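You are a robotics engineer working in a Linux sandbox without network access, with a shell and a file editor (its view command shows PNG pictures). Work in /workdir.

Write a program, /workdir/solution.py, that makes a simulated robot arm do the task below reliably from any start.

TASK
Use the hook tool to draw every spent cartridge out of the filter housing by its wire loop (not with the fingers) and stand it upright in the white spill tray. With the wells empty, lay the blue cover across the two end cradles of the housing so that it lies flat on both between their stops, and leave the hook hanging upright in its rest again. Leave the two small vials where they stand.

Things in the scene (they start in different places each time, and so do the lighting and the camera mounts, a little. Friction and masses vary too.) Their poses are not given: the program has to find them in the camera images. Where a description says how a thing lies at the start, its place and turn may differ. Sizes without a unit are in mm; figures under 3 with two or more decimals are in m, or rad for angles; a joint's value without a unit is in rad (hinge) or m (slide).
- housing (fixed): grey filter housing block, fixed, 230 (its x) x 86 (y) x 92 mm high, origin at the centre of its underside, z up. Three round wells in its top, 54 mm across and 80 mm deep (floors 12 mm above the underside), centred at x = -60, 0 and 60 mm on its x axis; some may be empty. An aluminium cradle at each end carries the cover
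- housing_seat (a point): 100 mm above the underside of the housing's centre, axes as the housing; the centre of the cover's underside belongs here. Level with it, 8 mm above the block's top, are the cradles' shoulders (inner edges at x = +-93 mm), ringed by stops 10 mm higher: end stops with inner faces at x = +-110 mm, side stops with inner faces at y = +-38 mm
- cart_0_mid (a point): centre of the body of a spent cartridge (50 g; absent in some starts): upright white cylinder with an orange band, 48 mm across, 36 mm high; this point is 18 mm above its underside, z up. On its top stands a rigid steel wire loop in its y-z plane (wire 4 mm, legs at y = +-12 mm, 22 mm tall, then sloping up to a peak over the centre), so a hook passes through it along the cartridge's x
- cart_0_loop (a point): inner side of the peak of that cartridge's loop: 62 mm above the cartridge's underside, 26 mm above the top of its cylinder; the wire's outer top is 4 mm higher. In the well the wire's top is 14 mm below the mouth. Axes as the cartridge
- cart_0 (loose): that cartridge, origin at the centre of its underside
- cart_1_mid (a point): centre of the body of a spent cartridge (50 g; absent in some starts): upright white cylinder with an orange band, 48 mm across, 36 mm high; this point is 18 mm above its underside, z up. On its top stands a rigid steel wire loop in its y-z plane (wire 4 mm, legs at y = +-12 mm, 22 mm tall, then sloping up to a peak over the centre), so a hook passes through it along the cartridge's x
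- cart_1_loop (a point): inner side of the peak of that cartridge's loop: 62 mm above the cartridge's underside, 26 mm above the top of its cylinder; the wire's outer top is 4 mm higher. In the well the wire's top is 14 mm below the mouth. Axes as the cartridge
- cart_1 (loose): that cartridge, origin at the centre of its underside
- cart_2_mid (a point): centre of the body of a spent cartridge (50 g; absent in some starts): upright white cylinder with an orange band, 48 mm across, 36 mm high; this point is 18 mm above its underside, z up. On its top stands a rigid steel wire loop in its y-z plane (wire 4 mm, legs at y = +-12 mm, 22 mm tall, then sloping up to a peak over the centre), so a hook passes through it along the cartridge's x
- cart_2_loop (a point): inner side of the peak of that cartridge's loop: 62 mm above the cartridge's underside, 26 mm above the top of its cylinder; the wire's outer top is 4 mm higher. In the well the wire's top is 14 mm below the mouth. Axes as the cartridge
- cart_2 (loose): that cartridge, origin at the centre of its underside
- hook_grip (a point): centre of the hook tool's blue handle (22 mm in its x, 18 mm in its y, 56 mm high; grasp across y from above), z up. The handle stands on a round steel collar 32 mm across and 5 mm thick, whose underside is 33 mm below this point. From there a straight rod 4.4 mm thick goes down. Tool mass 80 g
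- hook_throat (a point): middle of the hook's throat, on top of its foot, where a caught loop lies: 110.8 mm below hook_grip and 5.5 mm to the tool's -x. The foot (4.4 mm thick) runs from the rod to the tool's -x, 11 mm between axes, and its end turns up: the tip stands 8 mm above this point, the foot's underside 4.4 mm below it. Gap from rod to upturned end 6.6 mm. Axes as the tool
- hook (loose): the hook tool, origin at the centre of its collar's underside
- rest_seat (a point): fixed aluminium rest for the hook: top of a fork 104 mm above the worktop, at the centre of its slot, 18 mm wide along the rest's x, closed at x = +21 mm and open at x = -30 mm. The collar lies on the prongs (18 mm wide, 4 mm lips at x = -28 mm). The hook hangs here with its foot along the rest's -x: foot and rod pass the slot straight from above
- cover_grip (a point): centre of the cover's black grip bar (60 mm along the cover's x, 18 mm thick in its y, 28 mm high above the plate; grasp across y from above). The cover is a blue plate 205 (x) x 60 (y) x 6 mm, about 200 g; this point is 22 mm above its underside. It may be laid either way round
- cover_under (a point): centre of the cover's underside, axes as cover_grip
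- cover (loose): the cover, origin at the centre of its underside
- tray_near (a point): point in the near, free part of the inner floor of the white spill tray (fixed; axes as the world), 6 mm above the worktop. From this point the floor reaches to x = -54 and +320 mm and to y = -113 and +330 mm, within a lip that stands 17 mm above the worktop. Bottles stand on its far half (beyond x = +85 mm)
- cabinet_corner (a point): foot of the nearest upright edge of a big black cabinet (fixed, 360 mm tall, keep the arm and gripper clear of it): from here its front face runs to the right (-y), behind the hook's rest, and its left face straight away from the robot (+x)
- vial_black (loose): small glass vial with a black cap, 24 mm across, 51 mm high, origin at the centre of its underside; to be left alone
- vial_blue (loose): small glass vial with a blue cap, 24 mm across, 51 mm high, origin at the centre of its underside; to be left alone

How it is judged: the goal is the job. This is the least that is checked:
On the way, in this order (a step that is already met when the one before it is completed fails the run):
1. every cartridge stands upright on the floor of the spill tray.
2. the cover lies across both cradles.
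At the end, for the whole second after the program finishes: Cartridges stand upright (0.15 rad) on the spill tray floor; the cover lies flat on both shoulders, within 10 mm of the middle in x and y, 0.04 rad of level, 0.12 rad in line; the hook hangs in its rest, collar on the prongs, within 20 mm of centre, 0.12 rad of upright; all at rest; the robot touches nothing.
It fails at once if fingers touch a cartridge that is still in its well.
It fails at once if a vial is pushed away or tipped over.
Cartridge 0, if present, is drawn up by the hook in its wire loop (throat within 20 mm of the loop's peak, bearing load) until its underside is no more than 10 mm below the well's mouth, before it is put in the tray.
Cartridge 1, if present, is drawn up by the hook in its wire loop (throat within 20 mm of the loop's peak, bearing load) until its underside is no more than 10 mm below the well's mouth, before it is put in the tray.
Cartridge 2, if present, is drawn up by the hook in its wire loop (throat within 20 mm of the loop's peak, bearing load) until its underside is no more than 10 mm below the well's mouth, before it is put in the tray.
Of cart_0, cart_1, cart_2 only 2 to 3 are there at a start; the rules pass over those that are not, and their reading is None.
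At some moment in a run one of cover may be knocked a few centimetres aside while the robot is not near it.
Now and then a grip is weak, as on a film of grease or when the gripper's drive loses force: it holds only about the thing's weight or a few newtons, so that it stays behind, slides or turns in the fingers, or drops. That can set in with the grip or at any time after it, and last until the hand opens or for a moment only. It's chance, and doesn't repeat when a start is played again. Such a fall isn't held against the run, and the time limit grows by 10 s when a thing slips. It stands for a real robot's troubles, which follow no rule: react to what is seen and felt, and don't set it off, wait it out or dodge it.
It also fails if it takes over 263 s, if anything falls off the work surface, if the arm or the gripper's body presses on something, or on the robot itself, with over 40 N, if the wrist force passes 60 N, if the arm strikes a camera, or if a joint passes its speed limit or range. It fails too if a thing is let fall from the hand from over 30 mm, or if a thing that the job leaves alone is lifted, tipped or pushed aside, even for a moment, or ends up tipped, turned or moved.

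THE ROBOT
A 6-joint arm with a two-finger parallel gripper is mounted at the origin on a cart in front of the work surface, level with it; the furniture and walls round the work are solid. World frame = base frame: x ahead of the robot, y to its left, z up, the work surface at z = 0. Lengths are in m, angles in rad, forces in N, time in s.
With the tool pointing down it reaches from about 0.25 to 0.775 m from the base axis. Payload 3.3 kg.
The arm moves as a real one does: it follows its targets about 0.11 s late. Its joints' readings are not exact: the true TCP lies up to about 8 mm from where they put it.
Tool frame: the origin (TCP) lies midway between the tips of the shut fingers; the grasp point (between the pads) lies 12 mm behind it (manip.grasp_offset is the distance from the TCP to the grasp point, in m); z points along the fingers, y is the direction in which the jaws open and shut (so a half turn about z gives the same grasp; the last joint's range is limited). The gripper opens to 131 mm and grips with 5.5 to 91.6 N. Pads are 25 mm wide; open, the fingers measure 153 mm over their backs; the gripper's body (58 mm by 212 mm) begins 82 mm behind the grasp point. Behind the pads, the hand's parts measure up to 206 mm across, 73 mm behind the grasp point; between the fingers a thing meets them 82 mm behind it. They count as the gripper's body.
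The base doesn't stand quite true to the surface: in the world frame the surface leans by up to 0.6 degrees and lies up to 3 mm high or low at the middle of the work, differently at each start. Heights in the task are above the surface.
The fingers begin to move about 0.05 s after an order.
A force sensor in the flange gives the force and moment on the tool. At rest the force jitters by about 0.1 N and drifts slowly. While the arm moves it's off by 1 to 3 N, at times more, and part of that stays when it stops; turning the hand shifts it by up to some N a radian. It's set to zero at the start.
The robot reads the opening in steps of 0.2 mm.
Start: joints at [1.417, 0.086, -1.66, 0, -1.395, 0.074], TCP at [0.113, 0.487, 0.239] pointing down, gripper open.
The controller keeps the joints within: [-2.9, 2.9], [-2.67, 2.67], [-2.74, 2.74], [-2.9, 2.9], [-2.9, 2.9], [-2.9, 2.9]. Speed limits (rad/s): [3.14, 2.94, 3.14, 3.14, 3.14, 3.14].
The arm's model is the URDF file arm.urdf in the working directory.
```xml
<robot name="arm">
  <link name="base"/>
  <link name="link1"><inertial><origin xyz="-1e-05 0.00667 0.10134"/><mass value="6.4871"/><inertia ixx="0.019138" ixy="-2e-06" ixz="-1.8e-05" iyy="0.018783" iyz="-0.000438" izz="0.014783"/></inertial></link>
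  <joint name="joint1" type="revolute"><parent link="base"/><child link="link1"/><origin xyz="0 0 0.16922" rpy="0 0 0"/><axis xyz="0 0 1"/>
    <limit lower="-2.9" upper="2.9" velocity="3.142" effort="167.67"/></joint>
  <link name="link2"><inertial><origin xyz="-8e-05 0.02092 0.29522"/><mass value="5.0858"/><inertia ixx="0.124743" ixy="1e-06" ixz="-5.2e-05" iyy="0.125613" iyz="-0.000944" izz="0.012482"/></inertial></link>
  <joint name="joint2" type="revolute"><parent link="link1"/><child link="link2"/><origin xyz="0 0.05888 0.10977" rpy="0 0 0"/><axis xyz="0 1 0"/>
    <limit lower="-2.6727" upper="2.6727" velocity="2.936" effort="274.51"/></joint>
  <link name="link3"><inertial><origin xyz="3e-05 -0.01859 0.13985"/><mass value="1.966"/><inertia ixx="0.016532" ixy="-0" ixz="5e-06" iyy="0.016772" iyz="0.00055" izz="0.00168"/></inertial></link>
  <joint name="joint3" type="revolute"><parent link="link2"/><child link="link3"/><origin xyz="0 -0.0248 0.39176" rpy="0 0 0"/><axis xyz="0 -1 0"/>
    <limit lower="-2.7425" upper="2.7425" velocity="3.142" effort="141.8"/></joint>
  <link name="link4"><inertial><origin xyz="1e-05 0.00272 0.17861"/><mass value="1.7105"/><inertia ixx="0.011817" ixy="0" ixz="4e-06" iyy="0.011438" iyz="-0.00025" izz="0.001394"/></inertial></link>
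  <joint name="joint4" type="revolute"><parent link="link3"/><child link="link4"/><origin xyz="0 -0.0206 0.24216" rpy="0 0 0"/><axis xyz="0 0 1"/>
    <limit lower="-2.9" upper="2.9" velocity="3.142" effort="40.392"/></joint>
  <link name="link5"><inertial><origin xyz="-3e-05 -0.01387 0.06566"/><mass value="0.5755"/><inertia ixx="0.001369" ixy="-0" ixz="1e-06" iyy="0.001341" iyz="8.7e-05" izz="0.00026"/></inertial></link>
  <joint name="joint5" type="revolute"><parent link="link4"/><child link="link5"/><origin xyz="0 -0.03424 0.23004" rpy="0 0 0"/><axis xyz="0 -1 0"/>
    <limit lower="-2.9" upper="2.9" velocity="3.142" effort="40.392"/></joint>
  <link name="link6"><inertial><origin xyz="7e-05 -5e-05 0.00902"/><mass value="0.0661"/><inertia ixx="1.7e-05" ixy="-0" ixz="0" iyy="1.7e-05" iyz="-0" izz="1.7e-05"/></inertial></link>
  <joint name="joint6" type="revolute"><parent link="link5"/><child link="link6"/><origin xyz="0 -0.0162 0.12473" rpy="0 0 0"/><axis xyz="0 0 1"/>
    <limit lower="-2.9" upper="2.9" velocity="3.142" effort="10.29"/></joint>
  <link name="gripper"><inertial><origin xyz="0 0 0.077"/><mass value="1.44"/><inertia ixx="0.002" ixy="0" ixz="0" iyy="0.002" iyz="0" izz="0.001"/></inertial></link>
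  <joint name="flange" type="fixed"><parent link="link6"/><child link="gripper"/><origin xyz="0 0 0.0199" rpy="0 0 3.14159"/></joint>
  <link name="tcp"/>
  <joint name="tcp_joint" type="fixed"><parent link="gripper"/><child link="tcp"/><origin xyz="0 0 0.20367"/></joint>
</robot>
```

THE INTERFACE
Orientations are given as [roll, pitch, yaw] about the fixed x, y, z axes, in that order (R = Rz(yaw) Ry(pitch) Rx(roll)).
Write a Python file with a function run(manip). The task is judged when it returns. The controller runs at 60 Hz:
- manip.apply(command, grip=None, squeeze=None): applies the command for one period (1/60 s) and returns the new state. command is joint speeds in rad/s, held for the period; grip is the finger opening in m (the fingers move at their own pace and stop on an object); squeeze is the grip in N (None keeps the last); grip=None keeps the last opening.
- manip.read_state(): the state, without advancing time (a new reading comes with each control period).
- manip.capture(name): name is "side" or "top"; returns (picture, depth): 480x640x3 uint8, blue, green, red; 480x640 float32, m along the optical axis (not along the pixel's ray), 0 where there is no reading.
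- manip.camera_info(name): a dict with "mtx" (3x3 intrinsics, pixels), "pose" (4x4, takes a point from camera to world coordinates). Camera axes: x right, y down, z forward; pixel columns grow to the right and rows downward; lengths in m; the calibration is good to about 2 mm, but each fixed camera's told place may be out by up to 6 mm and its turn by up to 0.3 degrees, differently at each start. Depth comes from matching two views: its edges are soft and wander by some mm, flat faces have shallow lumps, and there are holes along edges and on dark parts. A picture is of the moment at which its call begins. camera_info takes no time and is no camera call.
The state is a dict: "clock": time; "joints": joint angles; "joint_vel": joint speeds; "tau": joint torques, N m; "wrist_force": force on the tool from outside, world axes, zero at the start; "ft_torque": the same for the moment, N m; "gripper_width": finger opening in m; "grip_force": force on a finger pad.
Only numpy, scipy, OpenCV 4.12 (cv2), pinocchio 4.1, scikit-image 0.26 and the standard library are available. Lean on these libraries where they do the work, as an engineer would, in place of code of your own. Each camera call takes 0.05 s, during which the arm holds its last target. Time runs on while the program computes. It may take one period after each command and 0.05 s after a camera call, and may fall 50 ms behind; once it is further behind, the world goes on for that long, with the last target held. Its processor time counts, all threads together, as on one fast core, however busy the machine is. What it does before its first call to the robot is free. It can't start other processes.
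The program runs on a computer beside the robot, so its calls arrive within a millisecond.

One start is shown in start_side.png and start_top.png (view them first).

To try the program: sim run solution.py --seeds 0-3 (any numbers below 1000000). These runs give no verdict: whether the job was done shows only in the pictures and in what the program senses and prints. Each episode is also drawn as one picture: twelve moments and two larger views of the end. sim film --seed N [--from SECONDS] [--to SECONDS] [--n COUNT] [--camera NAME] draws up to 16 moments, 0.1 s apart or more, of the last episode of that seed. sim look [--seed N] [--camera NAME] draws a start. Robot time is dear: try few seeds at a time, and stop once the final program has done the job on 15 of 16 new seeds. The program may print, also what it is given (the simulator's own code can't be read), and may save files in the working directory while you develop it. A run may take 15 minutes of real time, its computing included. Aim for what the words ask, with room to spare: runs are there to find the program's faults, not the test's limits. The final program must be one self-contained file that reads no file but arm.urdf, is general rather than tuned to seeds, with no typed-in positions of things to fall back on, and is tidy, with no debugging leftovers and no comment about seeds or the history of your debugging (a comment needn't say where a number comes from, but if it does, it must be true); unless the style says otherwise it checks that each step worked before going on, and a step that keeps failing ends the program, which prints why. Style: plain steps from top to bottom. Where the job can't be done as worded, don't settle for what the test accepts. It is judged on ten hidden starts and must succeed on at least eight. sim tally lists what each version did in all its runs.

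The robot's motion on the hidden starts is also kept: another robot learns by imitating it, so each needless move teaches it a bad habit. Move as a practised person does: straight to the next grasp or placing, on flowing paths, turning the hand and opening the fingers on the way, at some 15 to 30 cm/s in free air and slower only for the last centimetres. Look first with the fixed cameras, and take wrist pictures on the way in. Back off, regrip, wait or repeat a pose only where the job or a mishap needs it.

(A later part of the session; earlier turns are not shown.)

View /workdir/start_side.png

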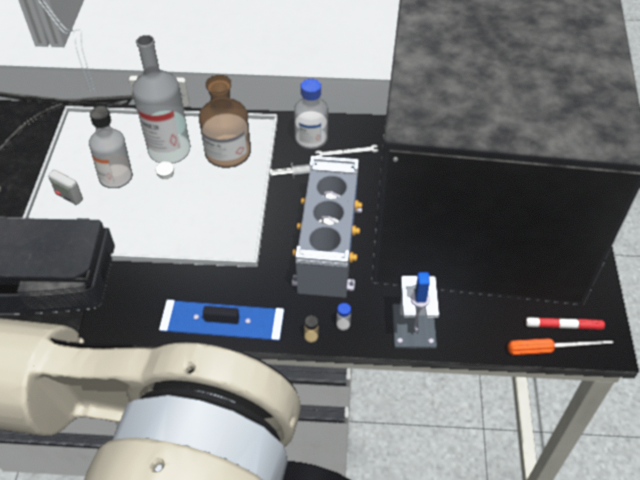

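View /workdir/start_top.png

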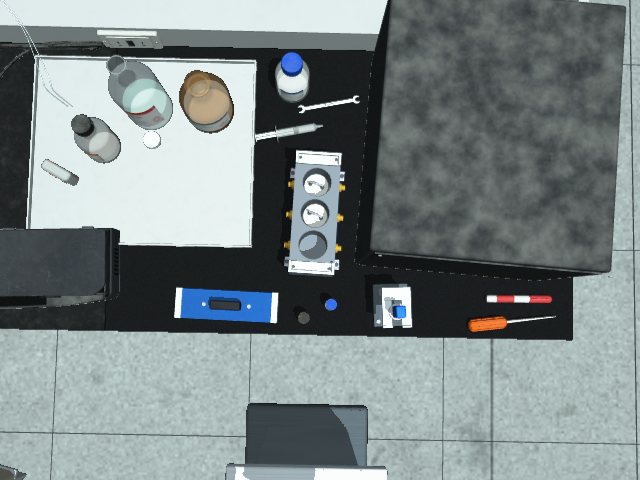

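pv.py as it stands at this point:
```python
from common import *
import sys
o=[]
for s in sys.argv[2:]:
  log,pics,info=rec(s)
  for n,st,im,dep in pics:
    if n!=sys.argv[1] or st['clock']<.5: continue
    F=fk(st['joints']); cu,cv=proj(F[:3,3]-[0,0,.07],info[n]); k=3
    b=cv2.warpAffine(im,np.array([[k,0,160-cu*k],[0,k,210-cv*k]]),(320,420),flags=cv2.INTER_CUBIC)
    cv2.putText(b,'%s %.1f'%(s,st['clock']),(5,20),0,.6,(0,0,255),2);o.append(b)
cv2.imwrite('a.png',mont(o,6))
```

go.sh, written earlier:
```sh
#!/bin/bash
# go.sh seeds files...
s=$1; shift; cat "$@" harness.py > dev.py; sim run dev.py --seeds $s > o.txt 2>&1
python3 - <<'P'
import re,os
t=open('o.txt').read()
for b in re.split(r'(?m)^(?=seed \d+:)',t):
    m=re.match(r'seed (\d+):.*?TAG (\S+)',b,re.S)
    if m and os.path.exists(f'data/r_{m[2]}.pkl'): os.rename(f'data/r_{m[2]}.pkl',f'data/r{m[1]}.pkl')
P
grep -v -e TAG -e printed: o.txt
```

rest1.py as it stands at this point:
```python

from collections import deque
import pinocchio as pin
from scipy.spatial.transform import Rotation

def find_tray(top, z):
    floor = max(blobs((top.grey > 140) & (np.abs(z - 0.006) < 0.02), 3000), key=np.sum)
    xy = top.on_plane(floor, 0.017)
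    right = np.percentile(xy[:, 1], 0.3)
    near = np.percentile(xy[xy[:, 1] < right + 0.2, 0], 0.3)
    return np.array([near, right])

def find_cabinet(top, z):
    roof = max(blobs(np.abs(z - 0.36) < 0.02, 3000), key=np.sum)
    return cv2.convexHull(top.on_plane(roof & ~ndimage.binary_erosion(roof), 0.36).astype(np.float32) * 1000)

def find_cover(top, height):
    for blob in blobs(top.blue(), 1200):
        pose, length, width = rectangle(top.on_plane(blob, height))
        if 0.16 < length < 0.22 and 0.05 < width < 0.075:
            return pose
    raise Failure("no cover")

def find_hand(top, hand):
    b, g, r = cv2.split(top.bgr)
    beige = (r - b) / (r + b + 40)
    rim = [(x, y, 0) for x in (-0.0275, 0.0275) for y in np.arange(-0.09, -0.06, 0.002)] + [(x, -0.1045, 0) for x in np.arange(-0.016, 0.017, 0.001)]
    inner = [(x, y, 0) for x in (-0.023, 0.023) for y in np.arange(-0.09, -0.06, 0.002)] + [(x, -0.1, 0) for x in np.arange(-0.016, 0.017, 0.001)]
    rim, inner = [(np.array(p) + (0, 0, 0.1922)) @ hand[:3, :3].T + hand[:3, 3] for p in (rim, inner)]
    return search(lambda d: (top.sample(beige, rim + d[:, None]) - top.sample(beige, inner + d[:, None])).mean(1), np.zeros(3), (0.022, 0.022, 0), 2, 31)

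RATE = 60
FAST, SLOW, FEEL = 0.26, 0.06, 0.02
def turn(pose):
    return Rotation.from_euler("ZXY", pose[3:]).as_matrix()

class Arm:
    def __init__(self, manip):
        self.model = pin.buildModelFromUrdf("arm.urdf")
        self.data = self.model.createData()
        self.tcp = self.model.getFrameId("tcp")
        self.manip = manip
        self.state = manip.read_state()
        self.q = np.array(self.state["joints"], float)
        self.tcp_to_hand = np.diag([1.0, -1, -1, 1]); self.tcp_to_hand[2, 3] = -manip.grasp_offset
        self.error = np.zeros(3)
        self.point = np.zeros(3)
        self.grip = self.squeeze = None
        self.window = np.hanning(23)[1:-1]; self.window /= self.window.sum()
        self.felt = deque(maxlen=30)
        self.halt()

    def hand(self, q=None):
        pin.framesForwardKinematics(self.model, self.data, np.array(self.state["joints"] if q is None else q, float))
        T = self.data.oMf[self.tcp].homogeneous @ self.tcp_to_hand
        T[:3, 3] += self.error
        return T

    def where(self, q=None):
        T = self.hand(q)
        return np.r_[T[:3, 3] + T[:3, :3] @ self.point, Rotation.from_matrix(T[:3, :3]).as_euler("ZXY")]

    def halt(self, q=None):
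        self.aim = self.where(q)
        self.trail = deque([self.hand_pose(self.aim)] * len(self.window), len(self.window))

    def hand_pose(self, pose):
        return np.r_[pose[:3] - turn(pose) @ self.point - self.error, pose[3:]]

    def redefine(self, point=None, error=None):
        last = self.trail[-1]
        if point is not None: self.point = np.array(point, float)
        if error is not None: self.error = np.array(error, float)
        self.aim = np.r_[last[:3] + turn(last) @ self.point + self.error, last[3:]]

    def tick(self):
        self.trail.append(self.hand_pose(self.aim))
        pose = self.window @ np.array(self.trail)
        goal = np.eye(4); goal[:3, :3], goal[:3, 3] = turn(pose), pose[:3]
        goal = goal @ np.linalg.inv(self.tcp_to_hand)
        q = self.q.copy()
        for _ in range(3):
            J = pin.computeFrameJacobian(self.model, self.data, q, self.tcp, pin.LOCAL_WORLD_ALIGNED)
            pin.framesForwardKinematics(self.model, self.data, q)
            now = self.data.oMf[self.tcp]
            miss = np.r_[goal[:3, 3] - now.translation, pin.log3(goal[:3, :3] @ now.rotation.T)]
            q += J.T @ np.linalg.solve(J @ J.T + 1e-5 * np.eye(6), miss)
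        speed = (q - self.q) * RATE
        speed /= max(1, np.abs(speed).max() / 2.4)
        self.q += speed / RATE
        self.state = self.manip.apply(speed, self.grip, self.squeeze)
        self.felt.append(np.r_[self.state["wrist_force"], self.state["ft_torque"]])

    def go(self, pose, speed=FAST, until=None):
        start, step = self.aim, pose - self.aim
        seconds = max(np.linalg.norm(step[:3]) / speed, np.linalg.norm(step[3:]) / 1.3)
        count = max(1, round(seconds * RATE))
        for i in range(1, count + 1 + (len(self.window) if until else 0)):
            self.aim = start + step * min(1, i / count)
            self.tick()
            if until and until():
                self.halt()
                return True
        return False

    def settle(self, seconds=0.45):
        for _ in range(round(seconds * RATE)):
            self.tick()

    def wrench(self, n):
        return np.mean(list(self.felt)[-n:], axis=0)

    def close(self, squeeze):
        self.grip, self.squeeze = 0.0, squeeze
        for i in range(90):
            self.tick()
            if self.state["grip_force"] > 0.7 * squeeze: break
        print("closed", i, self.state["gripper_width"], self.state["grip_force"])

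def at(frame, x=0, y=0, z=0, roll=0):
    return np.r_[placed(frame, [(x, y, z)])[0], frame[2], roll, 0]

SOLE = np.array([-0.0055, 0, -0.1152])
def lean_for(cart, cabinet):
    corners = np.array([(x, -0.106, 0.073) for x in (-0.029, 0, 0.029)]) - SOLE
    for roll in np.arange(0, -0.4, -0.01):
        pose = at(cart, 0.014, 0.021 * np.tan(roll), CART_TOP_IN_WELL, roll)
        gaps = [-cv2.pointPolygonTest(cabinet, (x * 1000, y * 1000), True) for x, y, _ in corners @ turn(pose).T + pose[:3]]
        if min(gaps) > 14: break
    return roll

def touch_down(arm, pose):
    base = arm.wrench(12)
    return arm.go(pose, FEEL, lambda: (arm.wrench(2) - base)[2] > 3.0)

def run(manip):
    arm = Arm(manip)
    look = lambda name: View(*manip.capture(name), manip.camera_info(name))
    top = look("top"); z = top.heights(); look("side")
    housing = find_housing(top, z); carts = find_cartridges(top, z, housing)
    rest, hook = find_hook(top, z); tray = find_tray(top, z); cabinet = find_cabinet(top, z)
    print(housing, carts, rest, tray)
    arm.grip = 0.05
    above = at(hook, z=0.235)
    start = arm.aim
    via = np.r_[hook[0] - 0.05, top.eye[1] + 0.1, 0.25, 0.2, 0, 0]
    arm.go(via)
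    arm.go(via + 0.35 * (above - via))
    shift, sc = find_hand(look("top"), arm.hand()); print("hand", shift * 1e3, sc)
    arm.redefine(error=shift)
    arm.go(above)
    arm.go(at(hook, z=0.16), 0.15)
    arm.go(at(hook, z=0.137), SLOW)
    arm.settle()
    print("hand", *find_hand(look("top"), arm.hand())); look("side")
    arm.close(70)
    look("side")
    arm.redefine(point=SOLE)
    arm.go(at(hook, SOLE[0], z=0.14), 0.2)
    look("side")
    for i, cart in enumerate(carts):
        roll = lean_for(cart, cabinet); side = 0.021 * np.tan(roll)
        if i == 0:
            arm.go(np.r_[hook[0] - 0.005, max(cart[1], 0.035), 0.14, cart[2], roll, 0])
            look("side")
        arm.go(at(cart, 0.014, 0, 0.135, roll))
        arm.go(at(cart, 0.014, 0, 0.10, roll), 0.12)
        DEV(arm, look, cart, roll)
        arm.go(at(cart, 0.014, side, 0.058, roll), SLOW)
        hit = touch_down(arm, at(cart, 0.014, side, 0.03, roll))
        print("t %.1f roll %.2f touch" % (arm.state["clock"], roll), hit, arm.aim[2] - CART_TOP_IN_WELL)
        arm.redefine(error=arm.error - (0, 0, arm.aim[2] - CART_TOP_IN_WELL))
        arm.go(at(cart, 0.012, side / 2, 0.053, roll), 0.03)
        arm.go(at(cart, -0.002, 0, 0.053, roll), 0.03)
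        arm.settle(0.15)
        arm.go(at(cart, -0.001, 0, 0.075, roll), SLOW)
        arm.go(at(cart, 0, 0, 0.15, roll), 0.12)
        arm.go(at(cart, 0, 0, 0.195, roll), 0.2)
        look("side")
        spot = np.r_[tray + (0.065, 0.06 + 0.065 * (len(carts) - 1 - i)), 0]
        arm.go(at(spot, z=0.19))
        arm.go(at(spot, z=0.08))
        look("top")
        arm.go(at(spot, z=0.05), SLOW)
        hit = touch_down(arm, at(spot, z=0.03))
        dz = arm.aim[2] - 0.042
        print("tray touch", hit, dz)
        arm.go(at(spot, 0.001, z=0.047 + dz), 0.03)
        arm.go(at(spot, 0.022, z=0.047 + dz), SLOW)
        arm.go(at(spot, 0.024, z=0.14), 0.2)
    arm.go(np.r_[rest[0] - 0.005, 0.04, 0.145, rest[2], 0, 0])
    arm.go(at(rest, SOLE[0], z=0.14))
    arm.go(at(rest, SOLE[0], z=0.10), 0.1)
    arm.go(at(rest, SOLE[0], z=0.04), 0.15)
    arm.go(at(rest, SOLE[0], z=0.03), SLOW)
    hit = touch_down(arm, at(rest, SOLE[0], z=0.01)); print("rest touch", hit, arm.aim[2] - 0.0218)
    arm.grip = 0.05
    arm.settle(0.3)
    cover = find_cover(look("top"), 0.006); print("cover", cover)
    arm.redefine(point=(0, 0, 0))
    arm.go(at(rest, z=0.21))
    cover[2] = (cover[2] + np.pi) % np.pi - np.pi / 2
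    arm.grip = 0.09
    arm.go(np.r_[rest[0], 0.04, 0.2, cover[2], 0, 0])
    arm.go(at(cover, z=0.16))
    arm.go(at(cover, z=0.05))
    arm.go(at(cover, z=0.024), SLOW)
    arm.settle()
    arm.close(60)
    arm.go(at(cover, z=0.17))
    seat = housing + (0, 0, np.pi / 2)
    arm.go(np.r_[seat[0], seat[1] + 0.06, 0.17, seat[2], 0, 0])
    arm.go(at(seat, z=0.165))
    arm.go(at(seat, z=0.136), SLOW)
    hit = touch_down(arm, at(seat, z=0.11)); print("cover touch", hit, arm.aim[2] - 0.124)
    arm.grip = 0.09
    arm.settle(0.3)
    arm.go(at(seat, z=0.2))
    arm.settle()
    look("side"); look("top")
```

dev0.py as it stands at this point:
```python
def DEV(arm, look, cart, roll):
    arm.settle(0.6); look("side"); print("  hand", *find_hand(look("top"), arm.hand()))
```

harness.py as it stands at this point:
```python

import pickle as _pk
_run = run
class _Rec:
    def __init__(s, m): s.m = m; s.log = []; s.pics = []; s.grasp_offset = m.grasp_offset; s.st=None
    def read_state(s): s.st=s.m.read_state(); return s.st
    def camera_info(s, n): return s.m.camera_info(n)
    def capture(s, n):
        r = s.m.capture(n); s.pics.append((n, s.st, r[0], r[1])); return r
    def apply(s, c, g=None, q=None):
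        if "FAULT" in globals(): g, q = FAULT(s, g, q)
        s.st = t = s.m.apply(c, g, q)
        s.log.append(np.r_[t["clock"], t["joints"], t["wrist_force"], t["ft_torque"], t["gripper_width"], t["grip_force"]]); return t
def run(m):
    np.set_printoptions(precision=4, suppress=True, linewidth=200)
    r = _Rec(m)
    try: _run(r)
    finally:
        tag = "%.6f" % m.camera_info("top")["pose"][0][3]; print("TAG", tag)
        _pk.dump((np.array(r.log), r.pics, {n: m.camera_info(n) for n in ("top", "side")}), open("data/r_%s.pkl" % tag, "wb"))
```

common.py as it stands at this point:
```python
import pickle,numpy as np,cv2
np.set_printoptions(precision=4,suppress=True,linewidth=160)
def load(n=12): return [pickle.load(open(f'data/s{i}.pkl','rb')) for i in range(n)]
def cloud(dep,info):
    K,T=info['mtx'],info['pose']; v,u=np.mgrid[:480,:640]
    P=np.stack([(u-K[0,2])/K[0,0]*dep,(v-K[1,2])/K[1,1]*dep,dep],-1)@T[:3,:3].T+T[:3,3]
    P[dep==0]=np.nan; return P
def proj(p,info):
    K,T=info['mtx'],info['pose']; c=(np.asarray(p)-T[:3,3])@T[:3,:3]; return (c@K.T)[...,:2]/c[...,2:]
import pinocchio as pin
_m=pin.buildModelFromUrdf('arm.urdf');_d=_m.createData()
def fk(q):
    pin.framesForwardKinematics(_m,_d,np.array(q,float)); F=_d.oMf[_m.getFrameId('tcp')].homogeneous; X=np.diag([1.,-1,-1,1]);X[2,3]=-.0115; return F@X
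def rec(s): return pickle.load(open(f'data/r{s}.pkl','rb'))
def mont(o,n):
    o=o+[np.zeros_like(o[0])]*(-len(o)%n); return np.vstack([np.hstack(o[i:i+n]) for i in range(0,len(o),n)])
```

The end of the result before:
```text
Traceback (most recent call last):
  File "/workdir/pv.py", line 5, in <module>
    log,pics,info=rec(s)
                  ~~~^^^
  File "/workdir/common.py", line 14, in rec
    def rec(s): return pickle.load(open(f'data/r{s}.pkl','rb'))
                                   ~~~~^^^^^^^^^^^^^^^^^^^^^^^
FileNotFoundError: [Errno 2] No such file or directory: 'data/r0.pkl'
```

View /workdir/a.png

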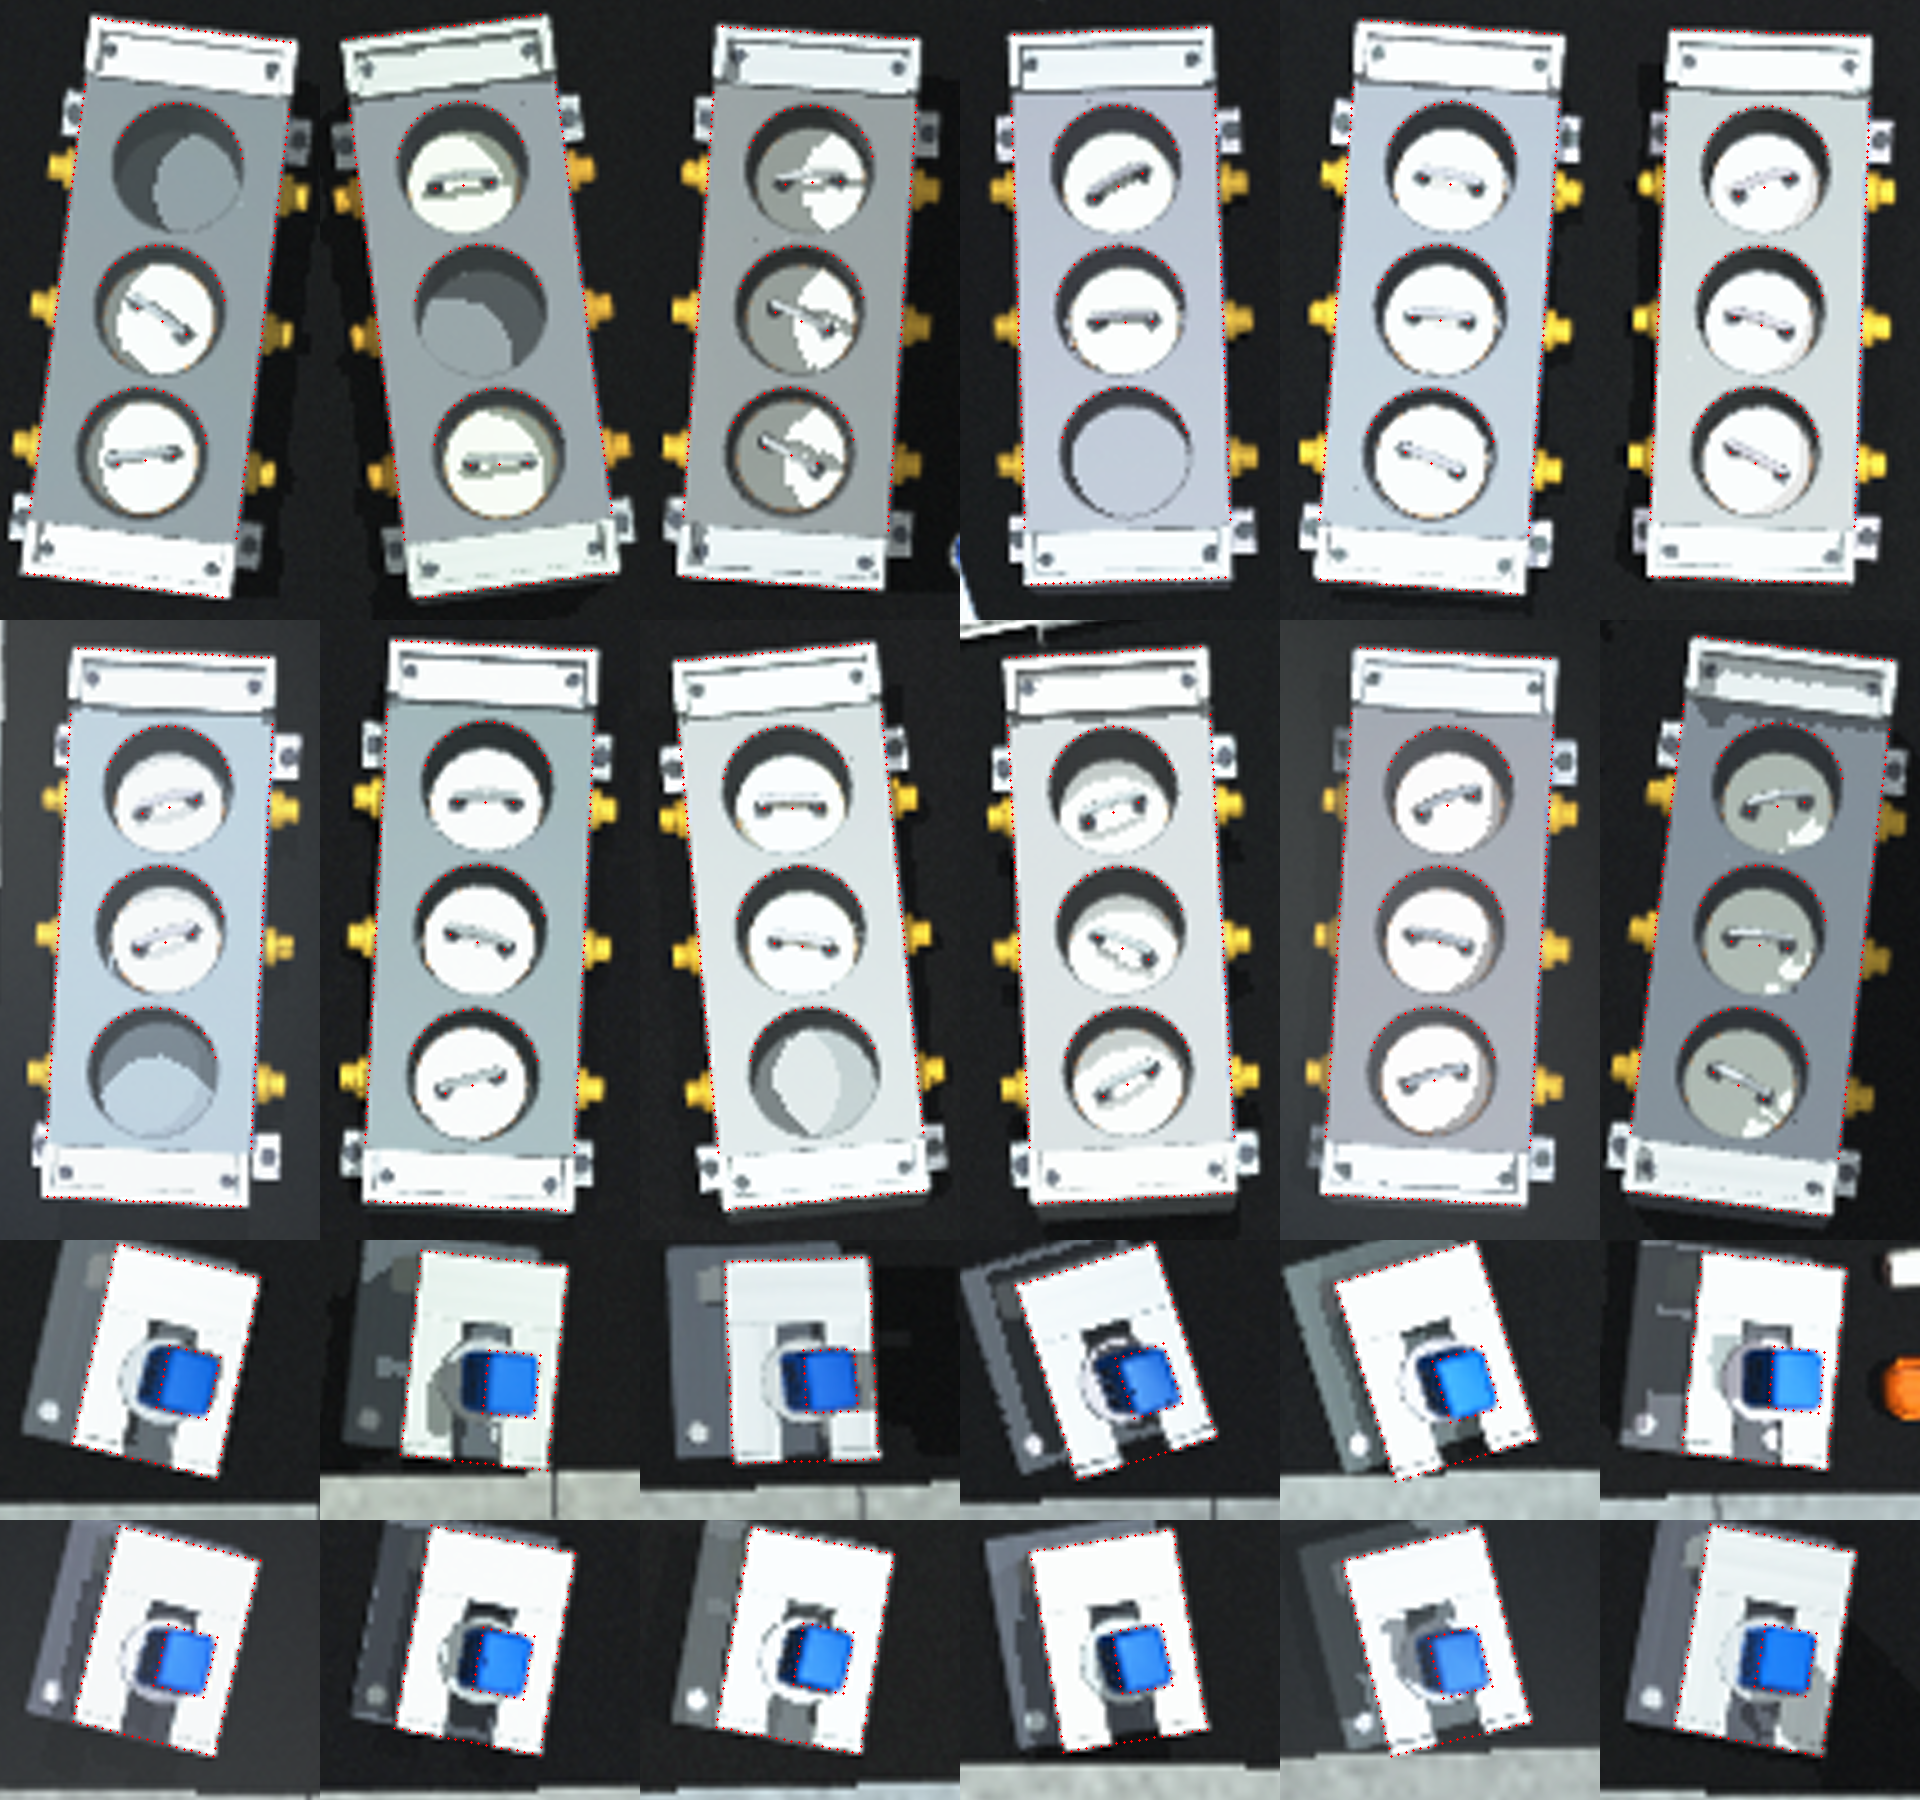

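```bash
cd /workdir; python3 - <<'E'
s=open('rest1.py').read()
s=s.replace("blobs((top.grey > 140) & (np.abs(z - 0.006) < 0.02), 3000)","blobs(cv2.morphologyEx(((top.grey > 140) & ~(np.abs(z - 0.006) > 0.025)).astype(np.uint8), cv2.MORPH_OPEN, np.ones((21, 21))), 3000)")
s=s.replace("DEV(arm, look, cart, roll)","DEV(arm, look, cart, roll, i == len(carts) - 1)")
open('rest1.py','w').write(s)
E
cat > harness.py <<'E'

import pickle as _pk
_run = run
class _Rec:
    def __init__(s, m):
        s.m = m; s.grasp_offset = m.grasp_offset; s.st=None
        tag = "%.6f" % m.camera_info("top")["pose"][0][3]; print("TAG", tag)
        s.f = open("data/r_%s.pkl" % tag, "wb"); s.put({n: m.camera_info(n) for n in ("top", "side")})
    def put(s, x): _pk.dump(x, s.f); s.f.flush()
    def read_state(s): s.st=s.m.read_state(); return s.st
    def camera_info(s, n): return s.m.camera_info(n)
    def capture(s, n):
        r = s.m.capture(n); s.put((n, s.st, r[0], r[1])); return r
    def apply(s, c, g=None, q=None):
        if "FAULT" in globals(): g, q = FAULT(s, g, q)
        s.st = t = s.m.apply(c, g, q)
        s.put(np.r_[t["clock"], t["joints"], t["wrist_force"], t["ft_torque"], t["gripper_width"], t["grip_force"]]); return t
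def run(m):
    np.set_printoptions(precision=4, suppress=True, linewidth=200)
    _run(_Rec(m))
E
cat >> common.py <<'E'
def rec(s):
    f=open(f'data/r{s}.pkl','rb'); info=pickle.load(f); L=[];P=[]
    if isinstance(info,tuple): return info
    try:
        while 1:
            x=pickle.load(f); (P if isinstance(x,tuple) else L).append(x)
    except Exception: pass
    return np.array(L),P,info
E
cat > dev0.py <<'E'
def DEV(arm, look, cart, roll, last):
    arm.settle(0.6); look("side"); print("  hand", *find_hand(look("top"), arm.hand()))
    if not last: return
    r=[]
    for d in ((1,0),(-1,0),(0,1),(0,-1)):
        arm.go(at(cart,d[0]*.012,d[1]*.016,.085,roll),.05); arm.settle(.7); b=arm.wrench(12)
        arm.go(at(cart,d[0]*.03,d[1]*.033,.085,roll),.008,lambda:np.linalg.norm((arm.wrench(2)-b)[3:5])>.15)
        p=arm.aim[:2]-cart[:2]; c,s=np.cos(cart[2]),np.sin(cart[2]); r.append((c*p[0]+s*p[1]) if d[0] else (-s*p[0]+c*p[1]))
    r=np.array(r)*1e3; print("  walls",r.round(1),"centre",((r[0]+r[1])/2).round(1),((r[2]+r[3])/2).round(1))
    arm.go(at(cart,.014,0,.085,roll),.05); arm.settle()
E
sed -i 's/found.append(search(\(.*\))\[0\])/found.append(np.r_[well[:2], search(\1)[0][2]])/' perc.py
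cat > gl.py <<'E'
from common import *
import sys
for s in sys.argv[1:]:
    L=rec(s)[0]; last=None; o=[]
    for r in L[::6]:
        k=(r[13]*1e3,r[14])
        if last is None or (abs(k[0]-last[0])>.5 and k[1]>0) or abs(k[1]-last[1])>12: o.append('%.1f:%.1f/%.0f'%(r[0],*k)); last=k
    print(s,' '.join(o))
E
cat perc.py rest1.py > lib.py; python3 -c "
from common import *; from lib import *
for d in load():
    top=View(*d['top'][0],d['top_info']); print(find_tray(top,top.heights()),end=' ')"
./go.sh 3-8 perc.py rest1.py dev0.py; python3 gl.py 3 4 5 6 7 8;python3 pv.py side 3 4
```

View /workdir/a.png

```text
[0.5882 0.1207] [0.5789 0.1276] [0.5883 0.1233] [0.5824 0.116 ] [0.5781 0.1219] [0.5825 0.1202] [0.5833 0.1191] [0.5847 0.1219] [0.5821 0.119 ] [0.5905 0.1231] [0.5832 0.1233] [0.5743 0.1202] seed 3: ran (47.73 s, 0.07 s of it while the program computed)
  peaks (forces smoothed over 0.04 s; joint_speed as a share of its limit): {'wrist_N': 25.73, 'joint_speed': 0.52}
    [0.6465 0.0313 0.0221] [array([0.6465, 0.0313, 0.0188]), array([0.7065, 0.0326, 0.4901])] [ 0.4581 -0.22    0.2864] [0.5824 0.116 ]
    hand [ 17.424 -19.536   0.   ] 0.101837836
    hand [-0.0096 -0.0079  0.    ] 0.12252851
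    closed 13 0.019152 67.17385425940392
      hand [-0.0163  0.0096  0.    ] 0.040795974
    t 9.9 roll 0.00 touch True 0.0014225531339114306
    tray touch True 0.0005321871595990388
      hand [-0.0159  0.0087  0.    ] 0.061566193
      walls [ 13.6 -23.6  15.1 -31.1] centre -5.0 -8.0
    t 28.9 roll 0.00 touch True 0.0007095819971531803
    tray touch False -0.012000000000000004
    rest touch True -0.0034428931055838496
    cover [ 0.4433  0.1912 -1.2615]
    closed 13 0.059472 60.092992186546326
    cover touch True 0.010656928818299272
seed 4: ran (57.23 s, 0.07 s of it while the program computed)
  peaks (forces smoothed over 0.04 s; joint_speed as a share of its limit): {'wrist_N': 24.29, 'joint_speed': 0.55}
    [ 0.6301  0.0136 -0.1073] [array([ 0.5705,  0.0201, -0.4524]), array([ 0.6301,  0.0136, -0.1382]), array([ 0.6898,  0.0072, -0.2765])] [ 0.443  -0.1741  0.2613] [0.5781 0.1219]
    hand [-2.6987 -1.232   0.    ] 0.022216916
    hand [-0.0183 -0.0077  0.    ] 0.16728798
    closed 13 0.01764 64.23824787139893
      hand [-0.0038 -0.0021  0.    ] 0.04824004
    t 9.5 roll -0.18 touch True -0.001111292410117884
    tray touch True -0.0006463273586059456
      hand [-0.0042 -0.0037  0.    ] 0.042458795
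    t 19.1 roll -0.15 touch True -0.0003901566626683811
    tray touch True -0.0002284443932441746
      hand [-0.0035 -0.0044  0.    ] 0.055739183
      walls [ 18.1 -21.6  27.1 -19.9] centre -1.7 3.6
    t 39.0 roll -0.19 touch True -0.0003510126602653818
    tray touch True 0.0001820319596715983
    rest touch True 0.0022143532824168005
    cover [ 0.5006  0.2267 -1.5036]
    closed 13 0.05964 60.05126595497131
    cover touch True 0.0006970253593518994
seed 5: ran (58.07 s, 0.07 s of it while the program computed)
  peaks (forces smoothed over 0.04 s; joint_speed as a share of its limit): {'wrist_N': 18.44, 'joint_speed': 0.48}
    [ 0.629   0.0289 -0.0539] [array([ 0.569 ,  0.0321, -0.4524]), array([ 0.629 ,  0.0289, -0.2953]), array([0.6889, 0.0257, 0.3142])] [ 0.4539 -0.2634 -0.1392] [0.5825 0.1202]
    hand [ 0.4693 -3.0507  0.    ] 0.019724065
    hand [ 0.0149 -0.0011  0.    ] 0.08385408
    closed 13 0.018144 68.61913707953562
      hand [-0.0032 -0.0021  0.    ] 0.045183033
    t 9.9 roll -0.06 touch True 0.0024470995367300713
    tray touch True 0.0026716176157287955
      hand [-0.0211  0.005   0.    ] 0.048945494
    t 19.2 roll -0.04 touch True 4.452456142831074e-05
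    tray touch True 0.0020275035114322507
      hand [-0.0008 -0.0046  0.    ] 0.046368048
      walls [ 18.2 -20.7  28.1 -20. ] centre -1.2 4.1
    t 38.8 roll 0.00 touch True 0.00014700158293545762
    tray touch True 0.001318692178832355
    rest touch True -0.0021133949797258605
    cover [0.5515 0.2331 1.5705]
    closed 13 0.05964 60.06724655628204
    cover touch True -0.0004147744222656319
seed 6: stopped at 48.01 s: the force at the wrist passed 60 N (48.01 s, 0.06 s of it while the program computed)
  peaks (forces smoothed over 0.04 s; joint_speed as a share of its limit): {'wrist_N': 60.01, 'joint_speed': 0.29}
    [ 0.6086  0.0414 -0.0273] [array([0.6086, 0.0414, 0.2953]), array([0.6686, 0.0397, 0.2576])] [ 0.4639 -0.2015 -0.2218] [0.5833 0.1191]
    hand [ 23.76 -18.48   0.  ] 0.06818438
    hand [0.0207 0.0187 0.    ] 0.07928585
    closed 89 0.000504 0.0
      hand [-0.0234  0.0106  0.    ] 0.020798653
    t 11.9 roll 0.00 touch False -0.018000000000000002
    tray touch False -0.012000000000000004
      hand [-0.0187  0.0145  0.    ] 0.009832399
      walls [ 30. -30.  33. -33.] centre 0.0 0.0
    t 39.0 roll 0.00 touch False -0.018000000000000002
    tray touch False -0.012000000000000004
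    rest touch True 0.019937172652832
seed 7: ran (56.67 s, 0.1 s of it while the program computed)
  peaks (forces smoothed over 0.04 s; joint_speed as a share of its limit): {'wrist_N': 20.89, 'joint_speed': 0.5}
    [ 0.6492  0.0027 -0.0614] [array([0.5893, 0.0064, 0.2765]), array([ 0.6492,  0.0027, -0.2953]), array([ 0.7091, -0.001 , -0.0377])] [ 0.4644 -0.1456 -0.2   ] [0.5847 0.1219]
    hand [ 1.1147 -4.752   0.    ] 0.027129265
    hand [ 0.0128 -0.0116  0.    ] 0.16771674
    closed 13 0.017807999999999997 66.4261257648468
      hand [-0.0008 -0.0022  0.    ] 0.038665883
    t 9.1 roll -0.13 touch True 0.0020134790119464563
    tray touch True 0.0028212643814800806
      hand [-0.0009 -0.0016  0.    ] 0.0653272
    t 18.6 roll -0.20 touch True 0.0001157143927137394
    tray touch True 0.0022388667840770385
      hand [-0.0001 -0.0027  0.    ] 0.0665879
      walls [ 18.3 -20.8  25.  -23.6] centre -1.3 0.7
    t 38.5 roll -0.15 touch True 0.0003359545571378353
    tray touch True 0.001287539355133517
    rest touch True -0.0020532533237615364
    cover [0.4326 0.1684 1.3652]
    closed 13 0.05964 59.99464988708496
    cover touch True 0.0013419533024205954
seed 8: ran (47.72 s, 0.07 s of it while the program computed)
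  peaks (forces smoothed over 0.04 s; joint_speed as a share of its limit): {'wrist_N': 21.51, 'joint_speed': 0.5}
    [0.6427 0.0327 0.069 ] [array([ 0.6427,  0.0327, -0.1759]), array([ 0.7026,  0.0369, -0.0188])] [ 0.4585 -0.1587 -0.2128] [0.5821 0.119 ]
    hand [ 0.9387 -5.8667  0.    ] 0.040183518
    hand [ 0.0109 -0.0116  0.    ] 0.16446815
    closed 13 0.01764 64.31116104125977
      hand [-0.0012 -0.0035  0.    ] 0.052226476
    t 9.6 roll -0.01 touch True -0.0007241120006543922
    tray touch True -0.00015946295130913474
      hand [-0.0032 -0.0042  0.    ] 0.0612384
      walls [ 18.8 -20.5  27.2 -21.5] centre -0.9 2.8
    t 29.3 roll 0.00 touch True -0.0002301674439720569
    tray touch True 0.00014472826564663338
    rest touch True 0.0012980929607306346
    cover [0.5159 0.2692 1.5596]
    closed 13 0.05964 60.01992702484131
    cover touch True 0.0006432646909743378
seed 3 drawn, picture: /workdir/pics/film_22_3.png
seed 4 drawn, picture: /workdir/pics/film_22_4.png
seed 5 drawn, picture: /workdir/pics/film_22_5.png
seed 6 drawn, picture: /workdir/pics/film_22_6.png
seed 7 drawn, picture: /workdir/pics/film_22_7.png
seed 8 drawn, picture: /workdir/pics/film_22_8.png
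6 run
3 0.2:131.2/0 4.8:35.6/0 5.0:18.3/67 5.6:17.8/68 39.0:18.3/2 42.6:72.1/0 42.7:59.3/60 45.4:64.3/0
4 0.2:131.2/0 4.9:17.6/70 48.0:28.7/0 51.6:59.6/60 54.9:70.7/0
5 0.2:131.2/0 5.3:18.1/68 21.5:17.6/70 48.2:25.5/0 52.2:60.8/1 52.3:59.6/60 55.7:67.5/0
6 0.2:131.2/0 48.0:0.5/31
7 0.2:131.2/0 4.8:17.6/70 47.5:28.7/0 50.8:64.7/0 50.9:59.6/60 54.4:70.7/0
8 0.2:131.2/0 4.9:17.6/70 38.1:18.6/0 41.9:59.6/60 45.4:74.1/0
```

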